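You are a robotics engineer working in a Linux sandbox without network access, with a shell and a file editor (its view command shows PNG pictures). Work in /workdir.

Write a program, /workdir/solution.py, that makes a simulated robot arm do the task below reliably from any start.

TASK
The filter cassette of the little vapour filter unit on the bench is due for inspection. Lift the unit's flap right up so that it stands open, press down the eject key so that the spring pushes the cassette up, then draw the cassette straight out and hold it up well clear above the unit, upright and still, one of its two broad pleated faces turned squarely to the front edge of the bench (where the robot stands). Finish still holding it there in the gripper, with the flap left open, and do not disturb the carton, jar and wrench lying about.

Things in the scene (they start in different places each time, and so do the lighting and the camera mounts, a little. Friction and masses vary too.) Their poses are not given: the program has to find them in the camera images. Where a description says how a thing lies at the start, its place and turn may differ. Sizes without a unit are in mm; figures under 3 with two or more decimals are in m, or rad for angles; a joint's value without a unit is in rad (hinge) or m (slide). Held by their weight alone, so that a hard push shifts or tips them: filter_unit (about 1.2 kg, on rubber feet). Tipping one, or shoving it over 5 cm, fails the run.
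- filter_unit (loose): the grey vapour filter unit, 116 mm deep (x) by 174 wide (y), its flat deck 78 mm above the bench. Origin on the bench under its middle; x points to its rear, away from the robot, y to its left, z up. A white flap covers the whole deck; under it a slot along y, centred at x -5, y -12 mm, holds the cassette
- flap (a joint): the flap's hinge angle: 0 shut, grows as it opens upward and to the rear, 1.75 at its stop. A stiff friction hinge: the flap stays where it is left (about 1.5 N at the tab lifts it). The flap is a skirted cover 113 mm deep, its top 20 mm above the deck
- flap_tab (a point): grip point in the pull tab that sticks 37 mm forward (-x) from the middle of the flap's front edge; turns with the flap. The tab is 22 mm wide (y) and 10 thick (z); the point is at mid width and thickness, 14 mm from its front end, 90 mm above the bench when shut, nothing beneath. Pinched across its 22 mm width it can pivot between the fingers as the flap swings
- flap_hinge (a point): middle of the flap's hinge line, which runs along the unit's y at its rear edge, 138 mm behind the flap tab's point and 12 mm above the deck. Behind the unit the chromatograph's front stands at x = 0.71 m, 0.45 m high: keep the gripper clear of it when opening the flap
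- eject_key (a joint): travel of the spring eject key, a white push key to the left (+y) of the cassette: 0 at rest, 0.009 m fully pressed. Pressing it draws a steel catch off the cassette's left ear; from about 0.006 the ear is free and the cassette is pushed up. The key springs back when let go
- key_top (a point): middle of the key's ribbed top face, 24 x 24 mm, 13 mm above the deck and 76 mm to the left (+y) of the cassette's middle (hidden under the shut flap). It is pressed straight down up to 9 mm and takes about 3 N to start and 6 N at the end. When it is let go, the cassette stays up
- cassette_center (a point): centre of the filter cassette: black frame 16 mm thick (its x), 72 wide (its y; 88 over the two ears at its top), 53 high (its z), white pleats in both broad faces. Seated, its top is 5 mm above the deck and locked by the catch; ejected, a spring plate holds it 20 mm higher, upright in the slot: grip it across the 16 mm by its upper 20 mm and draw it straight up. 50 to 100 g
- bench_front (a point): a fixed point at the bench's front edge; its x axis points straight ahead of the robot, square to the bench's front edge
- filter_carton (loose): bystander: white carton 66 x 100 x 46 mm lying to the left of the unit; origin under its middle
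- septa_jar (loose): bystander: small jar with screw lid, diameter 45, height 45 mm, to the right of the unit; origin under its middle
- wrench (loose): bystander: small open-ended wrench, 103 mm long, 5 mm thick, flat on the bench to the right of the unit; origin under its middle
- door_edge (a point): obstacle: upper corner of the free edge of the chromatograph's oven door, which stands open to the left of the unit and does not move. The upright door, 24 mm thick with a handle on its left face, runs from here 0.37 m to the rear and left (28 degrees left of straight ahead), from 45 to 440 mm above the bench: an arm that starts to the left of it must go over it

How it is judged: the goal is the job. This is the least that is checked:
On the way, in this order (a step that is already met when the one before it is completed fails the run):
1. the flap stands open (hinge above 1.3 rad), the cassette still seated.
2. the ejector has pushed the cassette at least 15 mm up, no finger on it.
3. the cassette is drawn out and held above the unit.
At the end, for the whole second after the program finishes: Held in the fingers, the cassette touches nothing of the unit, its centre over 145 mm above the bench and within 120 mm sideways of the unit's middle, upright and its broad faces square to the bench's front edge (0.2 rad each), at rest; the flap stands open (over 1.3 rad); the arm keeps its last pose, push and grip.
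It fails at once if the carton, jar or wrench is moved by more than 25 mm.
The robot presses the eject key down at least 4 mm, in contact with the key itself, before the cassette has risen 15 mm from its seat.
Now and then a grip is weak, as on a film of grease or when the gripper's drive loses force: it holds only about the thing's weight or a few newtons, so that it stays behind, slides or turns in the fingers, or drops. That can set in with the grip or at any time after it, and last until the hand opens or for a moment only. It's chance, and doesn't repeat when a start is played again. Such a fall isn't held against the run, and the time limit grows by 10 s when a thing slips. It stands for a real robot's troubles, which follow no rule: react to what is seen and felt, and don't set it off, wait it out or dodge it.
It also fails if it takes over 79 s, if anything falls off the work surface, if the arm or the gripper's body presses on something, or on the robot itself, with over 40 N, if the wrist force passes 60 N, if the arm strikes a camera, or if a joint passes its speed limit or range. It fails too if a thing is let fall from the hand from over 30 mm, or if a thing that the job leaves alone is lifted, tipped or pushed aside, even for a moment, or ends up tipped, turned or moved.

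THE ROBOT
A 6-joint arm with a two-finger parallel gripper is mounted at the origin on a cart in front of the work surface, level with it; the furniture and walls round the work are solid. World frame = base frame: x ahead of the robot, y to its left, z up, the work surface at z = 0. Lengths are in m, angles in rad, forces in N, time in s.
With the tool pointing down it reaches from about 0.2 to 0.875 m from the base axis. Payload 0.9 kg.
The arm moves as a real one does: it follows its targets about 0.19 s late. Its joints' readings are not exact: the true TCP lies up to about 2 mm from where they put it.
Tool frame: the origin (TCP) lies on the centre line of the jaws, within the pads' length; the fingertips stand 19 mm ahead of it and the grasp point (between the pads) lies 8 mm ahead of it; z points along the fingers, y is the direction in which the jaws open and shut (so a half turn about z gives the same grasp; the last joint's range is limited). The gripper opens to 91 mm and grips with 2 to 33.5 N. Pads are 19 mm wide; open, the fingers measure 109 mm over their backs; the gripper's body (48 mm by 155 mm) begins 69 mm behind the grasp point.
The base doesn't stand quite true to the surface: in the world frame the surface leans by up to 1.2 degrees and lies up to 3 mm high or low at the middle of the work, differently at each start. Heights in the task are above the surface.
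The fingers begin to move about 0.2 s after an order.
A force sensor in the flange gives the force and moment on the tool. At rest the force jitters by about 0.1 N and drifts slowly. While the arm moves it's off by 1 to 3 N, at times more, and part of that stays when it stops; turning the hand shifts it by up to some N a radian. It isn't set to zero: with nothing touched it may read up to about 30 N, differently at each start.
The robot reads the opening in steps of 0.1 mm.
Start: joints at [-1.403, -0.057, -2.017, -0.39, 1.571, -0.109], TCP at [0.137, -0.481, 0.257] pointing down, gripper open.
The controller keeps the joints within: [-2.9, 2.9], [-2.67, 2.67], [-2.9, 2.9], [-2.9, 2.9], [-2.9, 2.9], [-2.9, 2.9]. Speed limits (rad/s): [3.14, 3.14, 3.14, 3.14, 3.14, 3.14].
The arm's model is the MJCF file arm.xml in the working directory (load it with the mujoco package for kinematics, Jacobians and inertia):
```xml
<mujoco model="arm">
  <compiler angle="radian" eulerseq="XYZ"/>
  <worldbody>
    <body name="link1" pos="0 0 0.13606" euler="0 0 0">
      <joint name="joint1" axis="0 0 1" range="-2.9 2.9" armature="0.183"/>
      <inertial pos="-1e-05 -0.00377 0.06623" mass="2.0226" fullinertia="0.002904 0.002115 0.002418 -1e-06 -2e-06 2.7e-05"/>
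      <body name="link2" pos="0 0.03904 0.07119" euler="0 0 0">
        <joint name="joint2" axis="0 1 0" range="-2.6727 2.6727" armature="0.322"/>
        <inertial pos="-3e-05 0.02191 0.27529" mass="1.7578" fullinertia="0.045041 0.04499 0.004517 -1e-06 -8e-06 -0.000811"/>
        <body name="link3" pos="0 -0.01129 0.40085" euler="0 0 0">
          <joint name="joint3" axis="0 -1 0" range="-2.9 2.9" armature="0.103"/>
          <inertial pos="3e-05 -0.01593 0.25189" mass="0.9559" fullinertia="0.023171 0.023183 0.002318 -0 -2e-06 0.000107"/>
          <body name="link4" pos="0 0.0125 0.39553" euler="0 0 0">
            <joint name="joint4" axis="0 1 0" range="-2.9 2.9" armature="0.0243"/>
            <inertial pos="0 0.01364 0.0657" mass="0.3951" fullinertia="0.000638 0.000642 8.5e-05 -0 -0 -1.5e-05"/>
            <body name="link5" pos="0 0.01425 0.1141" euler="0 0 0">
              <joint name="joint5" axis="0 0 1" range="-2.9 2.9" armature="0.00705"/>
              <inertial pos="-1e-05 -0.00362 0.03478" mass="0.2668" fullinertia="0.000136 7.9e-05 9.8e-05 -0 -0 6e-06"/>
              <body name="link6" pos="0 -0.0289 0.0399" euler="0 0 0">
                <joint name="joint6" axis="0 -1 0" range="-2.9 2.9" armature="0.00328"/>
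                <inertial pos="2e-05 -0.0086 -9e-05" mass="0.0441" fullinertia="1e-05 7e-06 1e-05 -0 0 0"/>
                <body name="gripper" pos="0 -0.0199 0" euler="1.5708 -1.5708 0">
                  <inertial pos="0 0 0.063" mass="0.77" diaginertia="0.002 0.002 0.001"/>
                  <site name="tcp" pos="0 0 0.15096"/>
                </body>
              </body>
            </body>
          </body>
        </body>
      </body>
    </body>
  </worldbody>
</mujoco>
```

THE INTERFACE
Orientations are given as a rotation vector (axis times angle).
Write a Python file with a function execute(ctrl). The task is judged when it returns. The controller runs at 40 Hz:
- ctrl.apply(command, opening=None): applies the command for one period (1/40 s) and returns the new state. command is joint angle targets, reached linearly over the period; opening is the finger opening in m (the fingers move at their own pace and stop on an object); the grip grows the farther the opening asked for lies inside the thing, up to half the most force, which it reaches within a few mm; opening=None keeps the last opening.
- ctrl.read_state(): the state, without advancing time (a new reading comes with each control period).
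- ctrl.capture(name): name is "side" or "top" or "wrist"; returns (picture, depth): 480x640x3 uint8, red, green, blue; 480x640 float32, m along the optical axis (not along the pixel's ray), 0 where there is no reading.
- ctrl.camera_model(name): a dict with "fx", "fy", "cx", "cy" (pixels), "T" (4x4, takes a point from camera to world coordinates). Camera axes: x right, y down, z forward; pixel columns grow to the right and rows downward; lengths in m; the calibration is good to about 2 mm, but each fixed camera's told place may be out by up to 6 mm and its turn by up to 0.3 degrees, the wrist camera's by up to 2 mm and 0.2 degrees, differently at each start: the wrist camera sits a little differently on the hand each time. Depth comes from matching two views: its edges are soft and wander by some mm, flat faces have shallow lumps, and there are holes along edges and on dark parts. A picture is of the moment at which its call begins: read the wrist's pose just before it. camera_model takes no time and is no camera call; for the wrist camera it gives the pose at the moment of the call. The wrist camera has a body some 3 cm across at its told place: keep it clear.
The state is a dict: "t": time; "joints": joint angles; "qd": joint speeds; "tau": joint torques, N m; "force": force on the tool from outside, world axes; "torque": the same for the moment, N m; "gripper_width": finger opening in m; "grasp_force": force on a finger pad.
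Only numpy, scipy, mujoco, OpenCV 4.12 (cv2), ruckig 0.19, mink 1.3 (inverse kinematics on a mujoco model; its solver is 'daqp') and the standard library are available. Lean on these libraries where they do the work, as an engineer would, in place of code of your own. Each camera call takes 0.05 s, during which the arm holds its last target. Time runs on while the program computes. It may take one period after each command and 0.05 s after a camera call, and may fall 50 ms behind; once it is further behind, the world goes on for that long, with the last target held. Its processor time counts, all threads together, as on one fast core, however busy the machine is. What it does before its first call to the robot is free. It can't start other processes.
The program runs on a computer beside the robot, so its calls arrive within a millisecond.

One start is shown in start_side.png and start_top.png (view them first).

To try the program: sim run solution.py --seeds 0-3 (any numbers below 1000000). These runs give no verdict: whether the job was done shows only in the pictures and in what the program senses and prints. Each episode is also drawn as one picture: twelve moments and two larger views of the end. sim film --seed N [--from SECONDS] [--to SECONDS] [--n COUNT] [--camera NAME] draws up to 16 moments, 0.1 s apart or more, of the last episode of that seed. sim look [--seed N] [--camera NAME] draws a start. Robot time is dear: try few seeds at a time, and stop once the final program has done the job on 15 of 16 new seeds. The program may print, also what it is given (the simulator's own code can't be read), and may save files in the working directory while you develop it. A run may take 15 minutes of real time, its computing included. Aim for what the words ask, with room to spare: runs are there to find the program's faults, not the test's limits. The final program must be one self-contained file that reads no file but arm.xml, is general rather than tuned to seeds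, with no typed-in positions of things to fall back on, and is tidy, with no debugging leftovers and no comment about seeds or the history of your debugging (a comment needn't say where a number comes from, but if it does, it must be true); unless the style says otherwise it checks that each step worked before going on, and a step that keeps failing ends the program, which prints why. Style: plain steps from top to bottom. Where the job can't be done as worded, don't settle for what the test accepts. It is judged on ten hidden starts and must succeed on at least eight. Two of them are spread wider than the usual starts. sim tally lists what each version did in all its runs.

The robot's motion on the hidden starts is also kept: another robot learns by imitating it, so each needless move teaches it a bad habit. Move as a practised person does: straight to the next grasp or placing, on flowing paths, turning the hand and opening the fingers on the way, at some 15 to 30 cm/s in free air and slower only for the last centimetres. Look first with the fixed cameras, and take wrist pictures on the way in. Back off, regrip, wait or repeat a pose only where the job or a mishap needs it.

View /workdir/start_side.png

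View /workdir/start_top.png

```bash
cd /workdir; ls -la; cat arm.xml; sim --help; sim run --help; sim look --help; sim film --help; nproc; python -V
```

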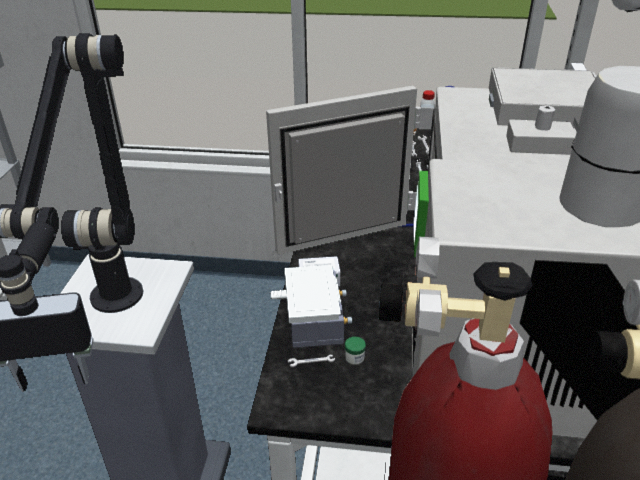

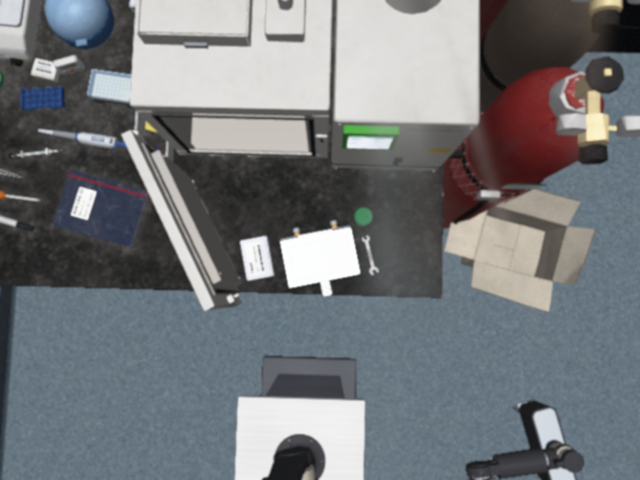

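```text
total 864
drwxr-xr-x  3 agent agent   4096 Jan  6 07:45 .
drwxr-xr-x 23 root  root    4096 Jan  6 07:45 ..
-rw-r--r--  1 agent agent   2070 Jan  1  1970 arm.xml
drwxr-xr-x  2 agent agent   4096 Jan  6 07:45 pics
-rw-r--r--  1 agent agent 506103 Jan  1  1970 start_side.png
-rw-r--r--  1 agent agent 358635 Jan  1  1970 start_top.png
<mujoco model="arm">
  <compiler angle="radian" eulerseq="XYZ"/>
  <worldbody>
    <body name="link1" pos="0 0 0.13606" euler="0 0 0">
      <joint name="joint1" axis="0 0 1" range="-2.9 2.9" armature="0.183"/>
      <inertial pos="-1e-05 -0.00377 0.06623" mass="2.0226" fullinertia="0.002904 0.002115 0.002418 -1e-06 -2e-06 2.7e-05"/>
      <body name="link2" pos="0 0.03904 0.07119" euler="0 0 0">
        <joint name="joint2" axis="0 1 0" range="-2.6727 2.6727" armature="0.322"/>
        <inertial pos="-3e-05 0.02191 0.27529" mass="1.7578" fullinertia="0.045041 0.04499 0.004517 -1e-06 -8e-06 -0.000811"/>
        <body name="link3" pos="0 -0.01129 0.40085" euler="0 0 0">
          <joint name="joint3" axis="0 -1 0" range="-2.9 2.9" armature="0.103"/>
          <inertial pos="3e-05 -0.01593 0.25189" mass="0.9559" fullinertia="0.023171 0.023183 0.002318 -0 -2e-06 0.000107"/>
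          <body name="link4" pos="0 0.0125 0.39553" euler="0 0 0">
            <joint name="joint4" axis="0 1 0" range="-2.9 2.9" armature="0.0243"/>
            <inertial pos="0 0.01364 0.0657" mass="0.3951" fullinertia="0.000638 0.000642 8.5e-05 -0 -0 -1.5e-05"/>
            <body name="link5" pos="0 0.01425 0.1141" euler="0 0 0">
              <joint name="joint5" axis="0 0 1" range="-2.9 2.9" armature="0.00705"/>
              <inertial pos="-1e-05 -0.00362 0.03478" mass="0.2668" fullinertia="0.000136 7.9e-05 9.8e-05 -0 -0 6e-06"/>
              <body name="link6" pos="0 -0.0289 0.0399" euler="0 0 0">
                <joint name="joint6" axis="0 -1 0" range="-2.9 2.9" armature="0.00328"/>
                <inertial pos="2e-05 -0.0086 -9e-05" mass="0.0441" fullinertia="1e-05 7e-06 1e-05 -0 0 0"/>
                <body name="gripper" pos="0 -0.0199 0" euler="1.5708 -1.5708 0">
                  <inertial pos="0 0 0.063" mass="0.77" diaginertia="0.002 0.002 0.001"/>
                  <site name="tcp" pos="0 0 0.15096"/>
                </body>
              </body>
            </body>
          </body>
        </body>
      </body>
    </body>
  </worldbody>
</mujoco>usage: sim [-h] {run,look,film,tally} ...

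positional arguments:
  {run,look,film,tally}

options:
  -h, --help            show this help message and exit
usage: sim run [-h] [--seeds SEEDS] [--film] program

positional arguments:
  program

options:
  -h, --help     show this help message and exit
  --seeds SEEDS
  --film
usage: sim look [-h] [--seed SEED] [--camera CAMERA]

options:
  -h, --help       show this help message and exit
  --seed SEED
  --camera CAMERA
usage: sim film [-h] [--seed SEED] [--from START] [--to STOP] [--n N]
                [--camera CAMERA]

options:
  -h, --help       show this help message and exit
  --seed SEED
  --from START
  --to STOP
  --n N
  --camera CAMERA
4
Python 3.13.15
```

```bash
cd /workdir; for s in 0 1 2 3 4 5; do sim look --seed $s; done; sim look --seed 0 --camera wrist; ls pics; sim tally
```

```bash
cd /workdir; mkdir -p dev data; cat > dev/grab.py <<'E'
import numpy as np, pickle, os
def execute(ctrl):
    s=ctrl.read_state(); print(s)
    d={'state':s}
    for n in ['top','side','wrist']:
        m=ctrl.camera_model(n); rgb,dep=ctrl.capture(n); d[n]=(rgb,dep,m); print(n,m)
    k=len(os.listdir('/workdir/data'))
    pickle.dump(d,open('/workdir/data/start_%.4f.pkl'%(d['top'][2]['T'][0,3]),'wb'))
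E
sim run dev/grab.py --seeds 0-3; ls data pics
```

```text
picture: /workdir/pics/look_1.png
picture: /workdir/pics/look_2.png
picture: /workdir/pics/look_3.png
picture: /workdir/pics/look_4.png
picture: /workdir/pics/look_5.png
picture: /workdir/pics/look_6.png
picture: /workdir/pics/look_7.png
look_1.png
look_2.png
look_3.png
look_4.png
look_5.png
look_6.png
look_7.png
no runs yet
```

```text
seed 0: ran (1.45 s)
  peaks (forces smoothed over 0.04 s; joint_speed as a share of its limit): {'wrist_N': 0.13, 'joint_speed': 0.0}
  printed:
    {'t': 0.0, 'joints': array([-1.40189336, -0.05489424, -2.02000198, -0.38685135,  1.57180685,
           -0.10921698]), 'qd': array([ 0.0003716 , -0.000247  , -0.00098923, -0.00037145, -0.00050691,
           -0.00018744]), 'tau': array([-2.66516491e-02, -8.28902790e+00,  9.42495735e+00, -1.97546791e+00,
           -2.15033495e-03,  1.76241601e-03]), 'force': array([  7.93035519,  15.35843226, -25.73279139]), 'torque': array([ 0.51353889, -0.02330676,  0.14486872]), 'grasp_force': 0.0, 'gripper_width': 0.091168}
    top {'fx': 620.6085914563138, 'fy': 620.6085914563138, 'cx': 319.99407301062627, 'cy': 234.0744002416717, 'T': array([[ 0.00266505, -0.99528196,  0.09698822,  0.40715807],
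           [-0.99995304, -0.00174873,  0.00953154, -0.05475853],
           [-0.00931696, -0.09700907, -0.99523989,  1.56781419],
           [ 0.        ,  0.        ,  0.        ,  1.        ]])}
    side {'fx': 623.8753103766034, 'fy': 623.8753103766034, 'cx': 312.4359763043061, 'cy': 242.6991478231197, 'T': array([[ 0.99319434,  0.0501039 , -0.10514082,  0.65157725],
           [ 0.11502599, -0.56362665,  0.81798168, -1.13559404],
           [-0.0182761 , -0.8245087 , -0.56555405,  0.99970318],
           [ 0.        ,  0.        ,  0.        ,  1.        ]])}
    wrist {'fx': 491.2339516508239, 'fy': 491.2339516508239, 'cx': 316.94407354419485, 'cy': 241.00950779801977, 'T': array([[-9.61238116e-01, -2.64749947e-01, -7.69983791e-02,
             1.76200325e-01],
           [-2.75718208e-01,  9.22110232e-01,  2.71463054e-01,
            -5.45231179e-01],
           [-8.68836125e-04,  2.82170490e-01, -9.59363883e-01,
             3.84399049e-01],
           [ 0.00000000e+00,  0.00000000e+00,  0.00000000e+00,
             1.00000000e+00]])}
seed 1: ran (1.45 s)
  peaks (forces smoothed over 0.04 s; joint_speed as a share of its limit): {'wrist_N': 0.13, 'joint_speed': 0.0}
  printed:
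    {'t': 0.0, 'joints': array([-1.40455161, -0.05488923, -2.02001111, -0.38687557,  1.56765125,
           -0.10898041]), 'qd': array([-0.00022462,  0.00015719, -0.00098831, -0.00071334,  0.00090889,
            0.00059178]), 'tau': array([ 1.60246792e-01, -8.37889345e+00,  9.39078290e+00, -1.95711826e+00,
            5.98599477e-02,  4.10640415e-03]), 'force': array([  2.31925278, -14.55872876,  -6.63331119]), 'torque': array([ 0.03862203, -0.00955221,  0.04175709]), 'grasp_force': 0.0, 'gripper_width': 0.091168}
    top {'fx': 620.6085914563138, 'fy': 620.6085914563138, 'cx': 319.99407301062627, 'cy': 234.0744002416717, 'T': array([[-0.01917046, -0.99823142,  0.05627187,  0.43224783],
           [-0.99979417,  0.01876579, -0.00771094, -0.04628685],
           [ 0.00664132, -0.05640811, -0.99838571,  1.56210554],
           [ 0.        ,  0.        ,  0.        ,  1.        ]])}
    side {'fx': 623.8753103766034, 'fy': 623.8753103766034, 'cx': 312.4359763043061, 'cy': 242.6991478231197, 'T': array([[ 0.99023461,  0.06097819, -0.12536779,  0.68590554],
           [ 0.13687932, -0.59586136,  0.79133639, -1.11827517],
           [-0.02644756, -0.80076894, -0.5983892 ,  1.03072421],
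           [ 0.        ,  0.        ,  0.        ,  1.        ]])}
    wrist {'fx': 491.2339516508239, 'fy': 491.2339516508239, 'cx': 316.94407354419485, 'cy': 241.00950779801977, 'T': array([[-0.9620151 , -0.26096332, -0.08015668,  0.17444796],
           [-0.27297668,  0.92306048,  0.27100384, -0.54575536],
           [ 0.0032674 ,  0.28259069, -0.95923502,  0.38429081],
           [ 0.        ,  0.        ,  0.        ,  1.        ]])}
seed 2: ran (1.45 s)
  peaks (forces smoothed over 0.04 s; joint_speed as a share of its limit): {'wrist_N': 0.01, 'joint_speed': 0.0}
  printed:
    {'t': 0.0, 'joints': array([-1.40186729, -0.05709341, -2.01999806, -0.38686002,  1.57375298,
           -0.10928725]), 'qd': array([-2.72310880e-04, -5.82001119e-04,  3.28294098e-04,  7.47383233e-05,
            7.96096841e-04, -9.27825115e-04]), 'tau': array([-6.69899404e-02, -9.99409432e+00,  9.44123799e+00, -1.97629239e+00,
           -2.19499970e-02, -3.17391263e-03]), 'force': array([ -0.59189249,  -5.61595093, -22.06112072]), 'torque': array([ 0.11029379, -0.33621538,  0.08334357]), 'grasp_force': 0.0, 'gripper_width': 0.091168}
    top {'fx': 620.6085914563138, 'fy': 620.6085914563138, 'cx': 319.99407301062627, 'cy': 234.0744002416717, 'T': array([[-0.02930303, -0.99477996,  0.0977454 ,  0.38707102],
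           [-0.99937932,  0.03106986,  0.01660266, -0.07756901],
           [-0.01955293, -0.09719823, -0.99507296,  1.58816047],
           [ 0.        ,  0.        ,  0.        ,  1.        ]])}
    side {'fx': 623.8753103766034, 'fy': 623.8753103766034, 'cx': 312.4359763043061, 'cy': 242.6991478231197, 'T': array([[ 0.99285554,  0.06021937, -0.10301214,  0.67030128],
           [ 0.11907521, -0.55559163,  0.82288458, -1.13861004],
           [-0.00767909, -0.82927171, -0.55879286,  1.01230154],
           [ 0.        ,  0.        ,  0.        ,  1.        ]])}
    wrist {'fx': 491.2339516508239, 'fy': 491.2339516508239, 'cx': 316.94407354419485, 'cy': 241.00950779801977, 'T': array([[-0.96120874, -0.26547781, -0.07482841,  0.17627703],
           [-0.27580998,  0.92259089,  0.26973118, -0.54481404],
           [-0.00257164,  0.27990639, -0.96002385,  0.38568501],
           [ 0.        ,  0.        ,  0.        ,  1.        ]])}
seed 3: ran (1.45 s)
  peaks (forces smoothed over 0.04 s; joint_speed as a share of its limit): {'wrist_N': 0.01, 'joint_speed': 0.0}
  printed:
    {'t': 0.0, 'joints': array([-1.4018372 , -0.05709474, -2.01999963, -0.38688164,  1.57393792,
           -0.10946395]), 'qd': array([-0.00047135,  0.00036337,  0.00016932,  0.00056124, -0.00037894,
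           -0.00064422]), 'tau': array([-1.90601260e-01, -1.01188971e+01,  9.39595695e+00, -1.95649234e+00,
           -5.26916498e-02, -6.41290371e-04]), 'force': array([ 7.22405738, -0.06952796,  0.59556783]), 'torque': array([-0.00959103, -0.09255748,  0.06169555]), 'grasp_force': 0.0, 'gripper_width': 0.091168}
    top {'fx': 620.6085914563138, 'fy': 620.6085914563138, 'cx': 319.99407301062627, 'cy': 234.0744002416717, 'T': array([[-0.01235836, -0.99488725,  0.10023284,  0.37650369],
           [-0.99987814,  0.01325175,  0.00825223, -0.06505699],
           [-0.00953829, -0.10011864, -0.99492979,  1.57928014],
           [ 0.        ,  0.        ,  0.        ,  1.        ]])}
    side {'fx': 623.8753103766034, 'fy': 623.8753103766034, 'cx': 312.4359763043061, 'cy': 242.6991478231197, 'T': array([[ 0.99116426,  0.1075968 , -0.0775651 ,  0.63058122],
           [ 0.1255776 , -0.57294024,  0.80991959, -1.13279271],
           [ 0.04270458, -0.81250379, -0.58138963,  1.01778017],
           [ 0.        ,  0.        ,  0.        ,  1.        ]])}
    wrist {'fx': 491.2339516508239, 'fy': 491.2339516508239, 'cx': 316.94407354419485, 'cy': 241.00950779801977, 'T': array([[-0.96115219, -0.26571239, -0.07472204,  0.17632039],
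           [-0.27600542,  0.92253695,  0.26971575, -0.54480308],
           [-0.00273298,  0.27986157, -0.96003647,  0.38569692],
           [ 0.        ,  0.        ,  0.        ,  1.        ]])}
4 run
data:
start_0.3765.pkl
start_0.3871.pkl
start_0.4072.pkl
start_0.4322.pkl

pics:
look_1.png
look_2.png
look_3.png
look_4.png
look_5.png
look_6.png
look_7.png
```

```bash
cd /workdir; python -c "
import cv2,numpy as np
ims=[cv2.imread(f'pics/look_{i}.png') for i in range(1,8)]
print([i.shape for i in ims])
cv2.imwrite('pics/m.png',np.vstack([np.hstack(ims[0:2]),np.hstack(ims[2:4]),np.hstack(ims[4:6])]))
"
```

View /workdir/pics/m.png

View /workdir/pics/look_7.png

```text
[(480, 640, 3), (480, 640, 3), (480, 640, 3), (480, 640, 3), (480, 640, 3), (480, 640, 3), (480, 640, 3)]
```

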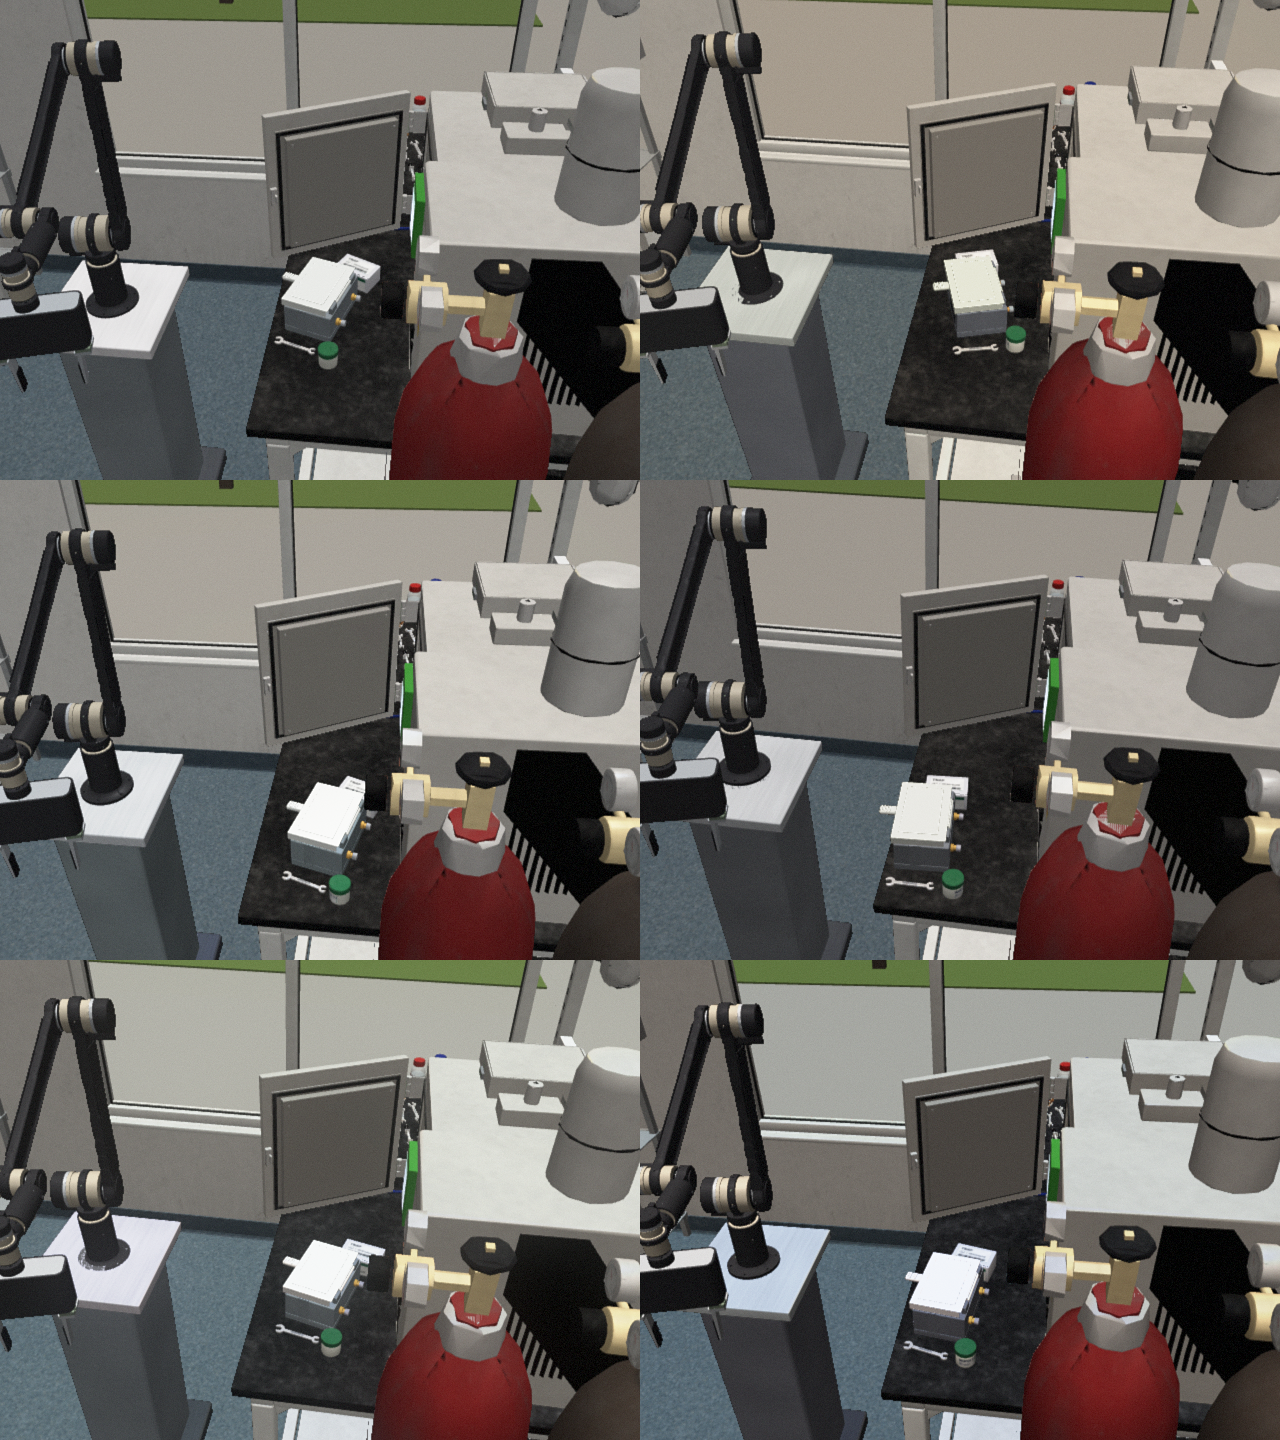

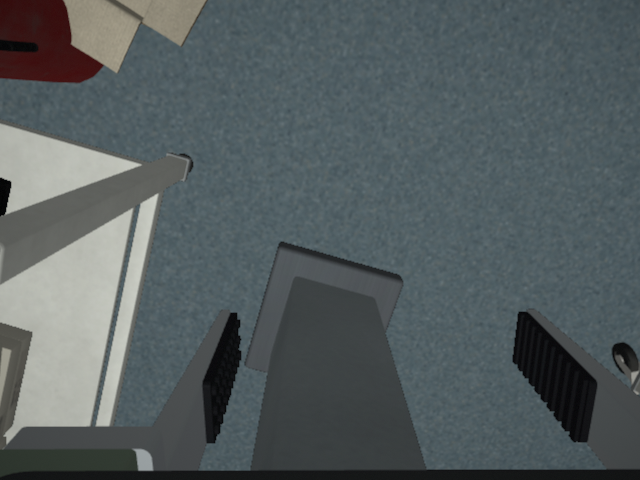

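```bash
cd /workdir; cat > dev/u.py <<'E'
import numpy as np, cv2, pickle, glob, mujoco
def cloud(dep,m):
    v,u=np.indices(dep.shape)
    p=np.stack([(u-m['cx'])/m['fx']*dep,(v-m['cy'])/m['fy']*dep,dep],-1)
    return p@m['T'][:3,:3].T+m['T'][:3,3]
def cm(z,lo,hi,ok):
    im=cv2.applyColorMap(np.clip((z-lo)/(hi-lo)*255,0,255).astype(np.uint8),cv2.COLORMAP_TURBO); im[~ok]=0; return im
E
cat > dev/a.py <<'E'
from u import *
np.set_printoptions(precision=4,suppress=True)
rows=[]
for f in sorted(glob.glob('data/start*.pkl'))[:3]:
    d=pickle.load(open(f,'rb')); r=[]
    for n,(a,b,c,e) in [('top',(150,330,220,440)),('side',(220,400,230,450))]:
        rgb,dep,m=d[n]; P=cloud(dep,m)
        r+= [cv2.resize(x[a:b,c:e],None,fx=2,fy=2,interpolation=0) for x in (rgb[...,::-1],cm(P[...,2],-.02,.12,dep>0))]
    rows.append(np.hstack(r))
cv2.imwrite('pics/m.png',np.vstack(rows))
M=mujoco.MjModel.from_xml_path('arm.xml');D=mujoco.MjData(M)
for f in sorted(glob.glob('data/start*.pkl')):
    d=pickle.load(open(f,'rb'))
    D.qpos[:]=d['state']['joints'];mujoco.mj_kinematics(M,D)
    T=np.eye(4);T[:3,:3]=D.site_xmat[0].reshape(3,3);T[:3,3]=D.site_xpos[0]
    print(np.linalg.inv(T)@d['wrist'][2]['T'])
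print(T,D.xpos)
# height map
d=pickle.load(open(f,'rb'))
out=[]
for n in ['top','side']:
    rgb,dep,m=d[n];P=cloud(dep,m)[dep>0]
    H=np.full((400,500),-1.);i=((1.0-P[:,0])/.003).astype(int);j=((.7-P[:,1])/.003).astype(int)
    k=(i>=0)&(i<400)&(j>=0)&(j<500);np.maximum.at(H,(i[k],j[k]),P[k,2])
    im=cm(H,-.05,.7,H>-.5)
    for g in range(-8,11):
        cv2.line(im,(0,int((1-g/10)/.003)),(500,int((1-g/10)/.003)),(255,255,255) if g==0 else (90,90,90));cv2.line(im,(int((.7-g/10)/.003),0),(int((.7-g/10)/.003),400),(255,255,255) if g==0 else (90,90,90))
    out.append(cv2.resize(im,None,fx=1.7,fy=1.7))
cv2.imwrite('pics/m2.png',np.hstack(out))
E
PYTHONPATH=dev python dev/a.py
```

View /workdir/pics/m.png

View /workdir/pics/m2.png

```text
Traceback (most recent call last):
  File "/workdir/dev/a.py", line 1, in <module>
    from u import *
  File "/workdir/dev/u.py", line 1, in <module>
    import numpy as np, cv2, pickle, glob, mujoco
ModuleNotFoundError: No module named 'cv2'
```

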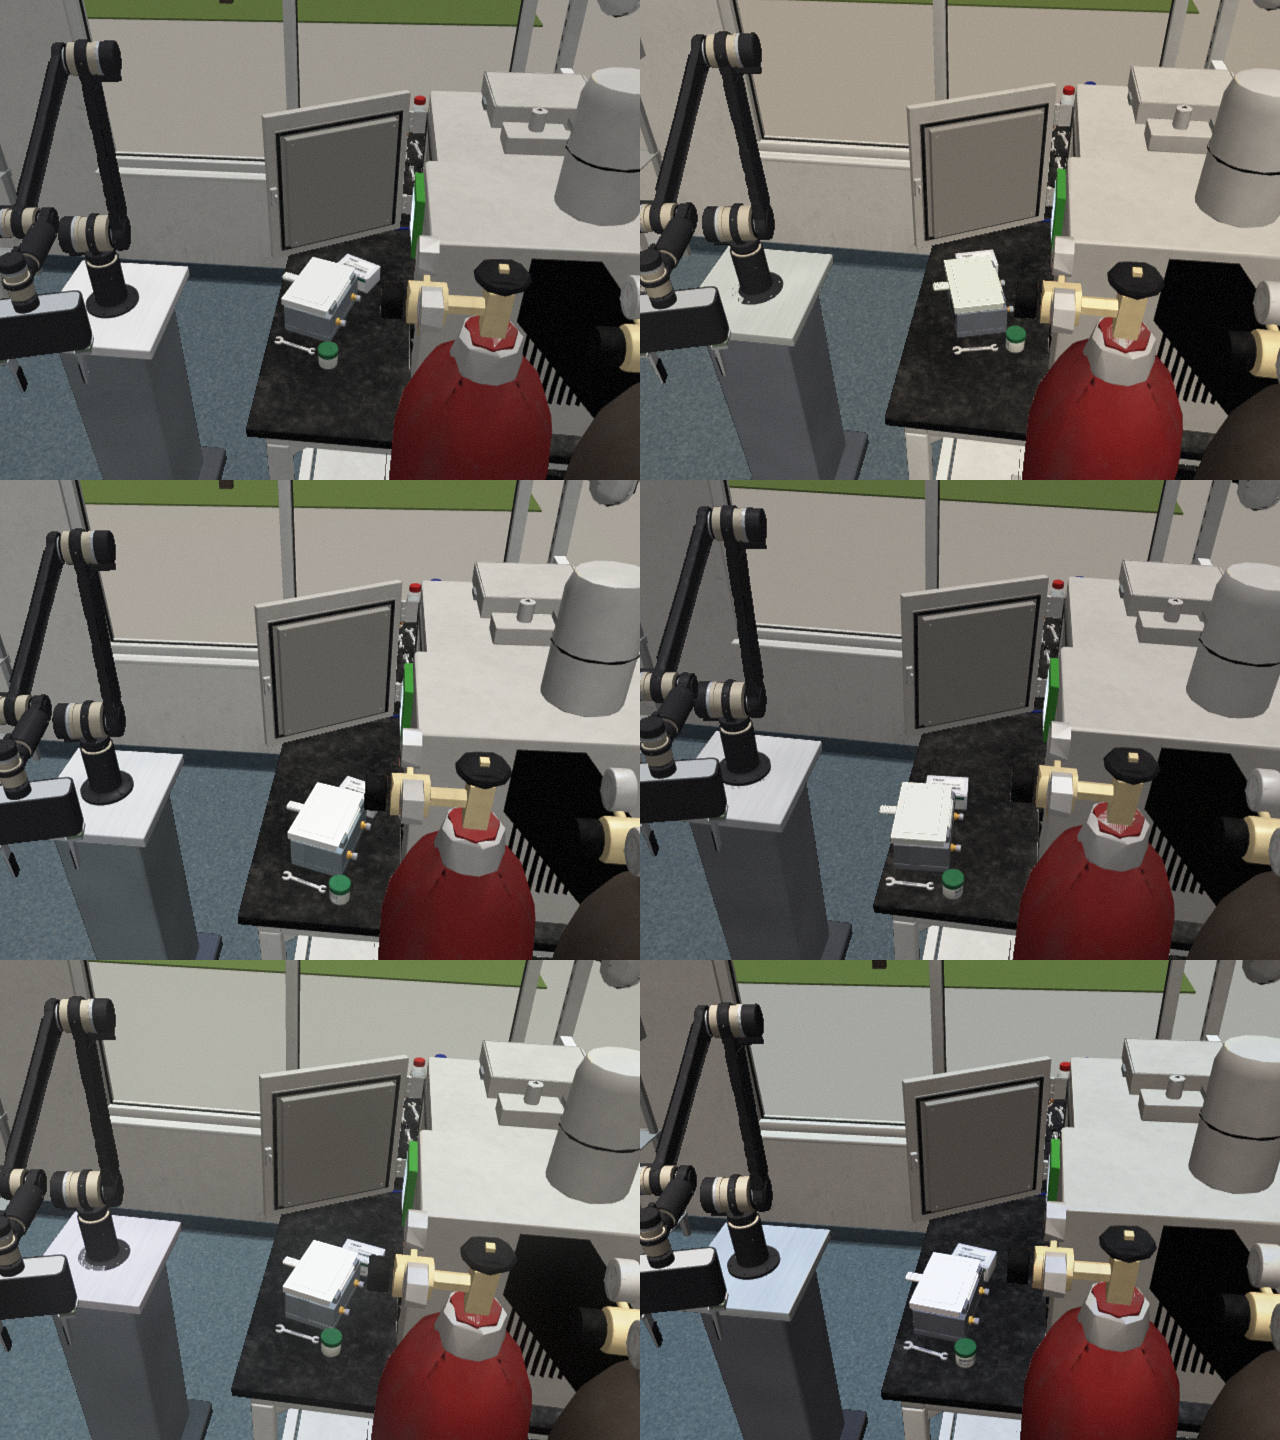

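```text
The path /workdir/pics/m2.png does not exist. Please provide a valid path.
```

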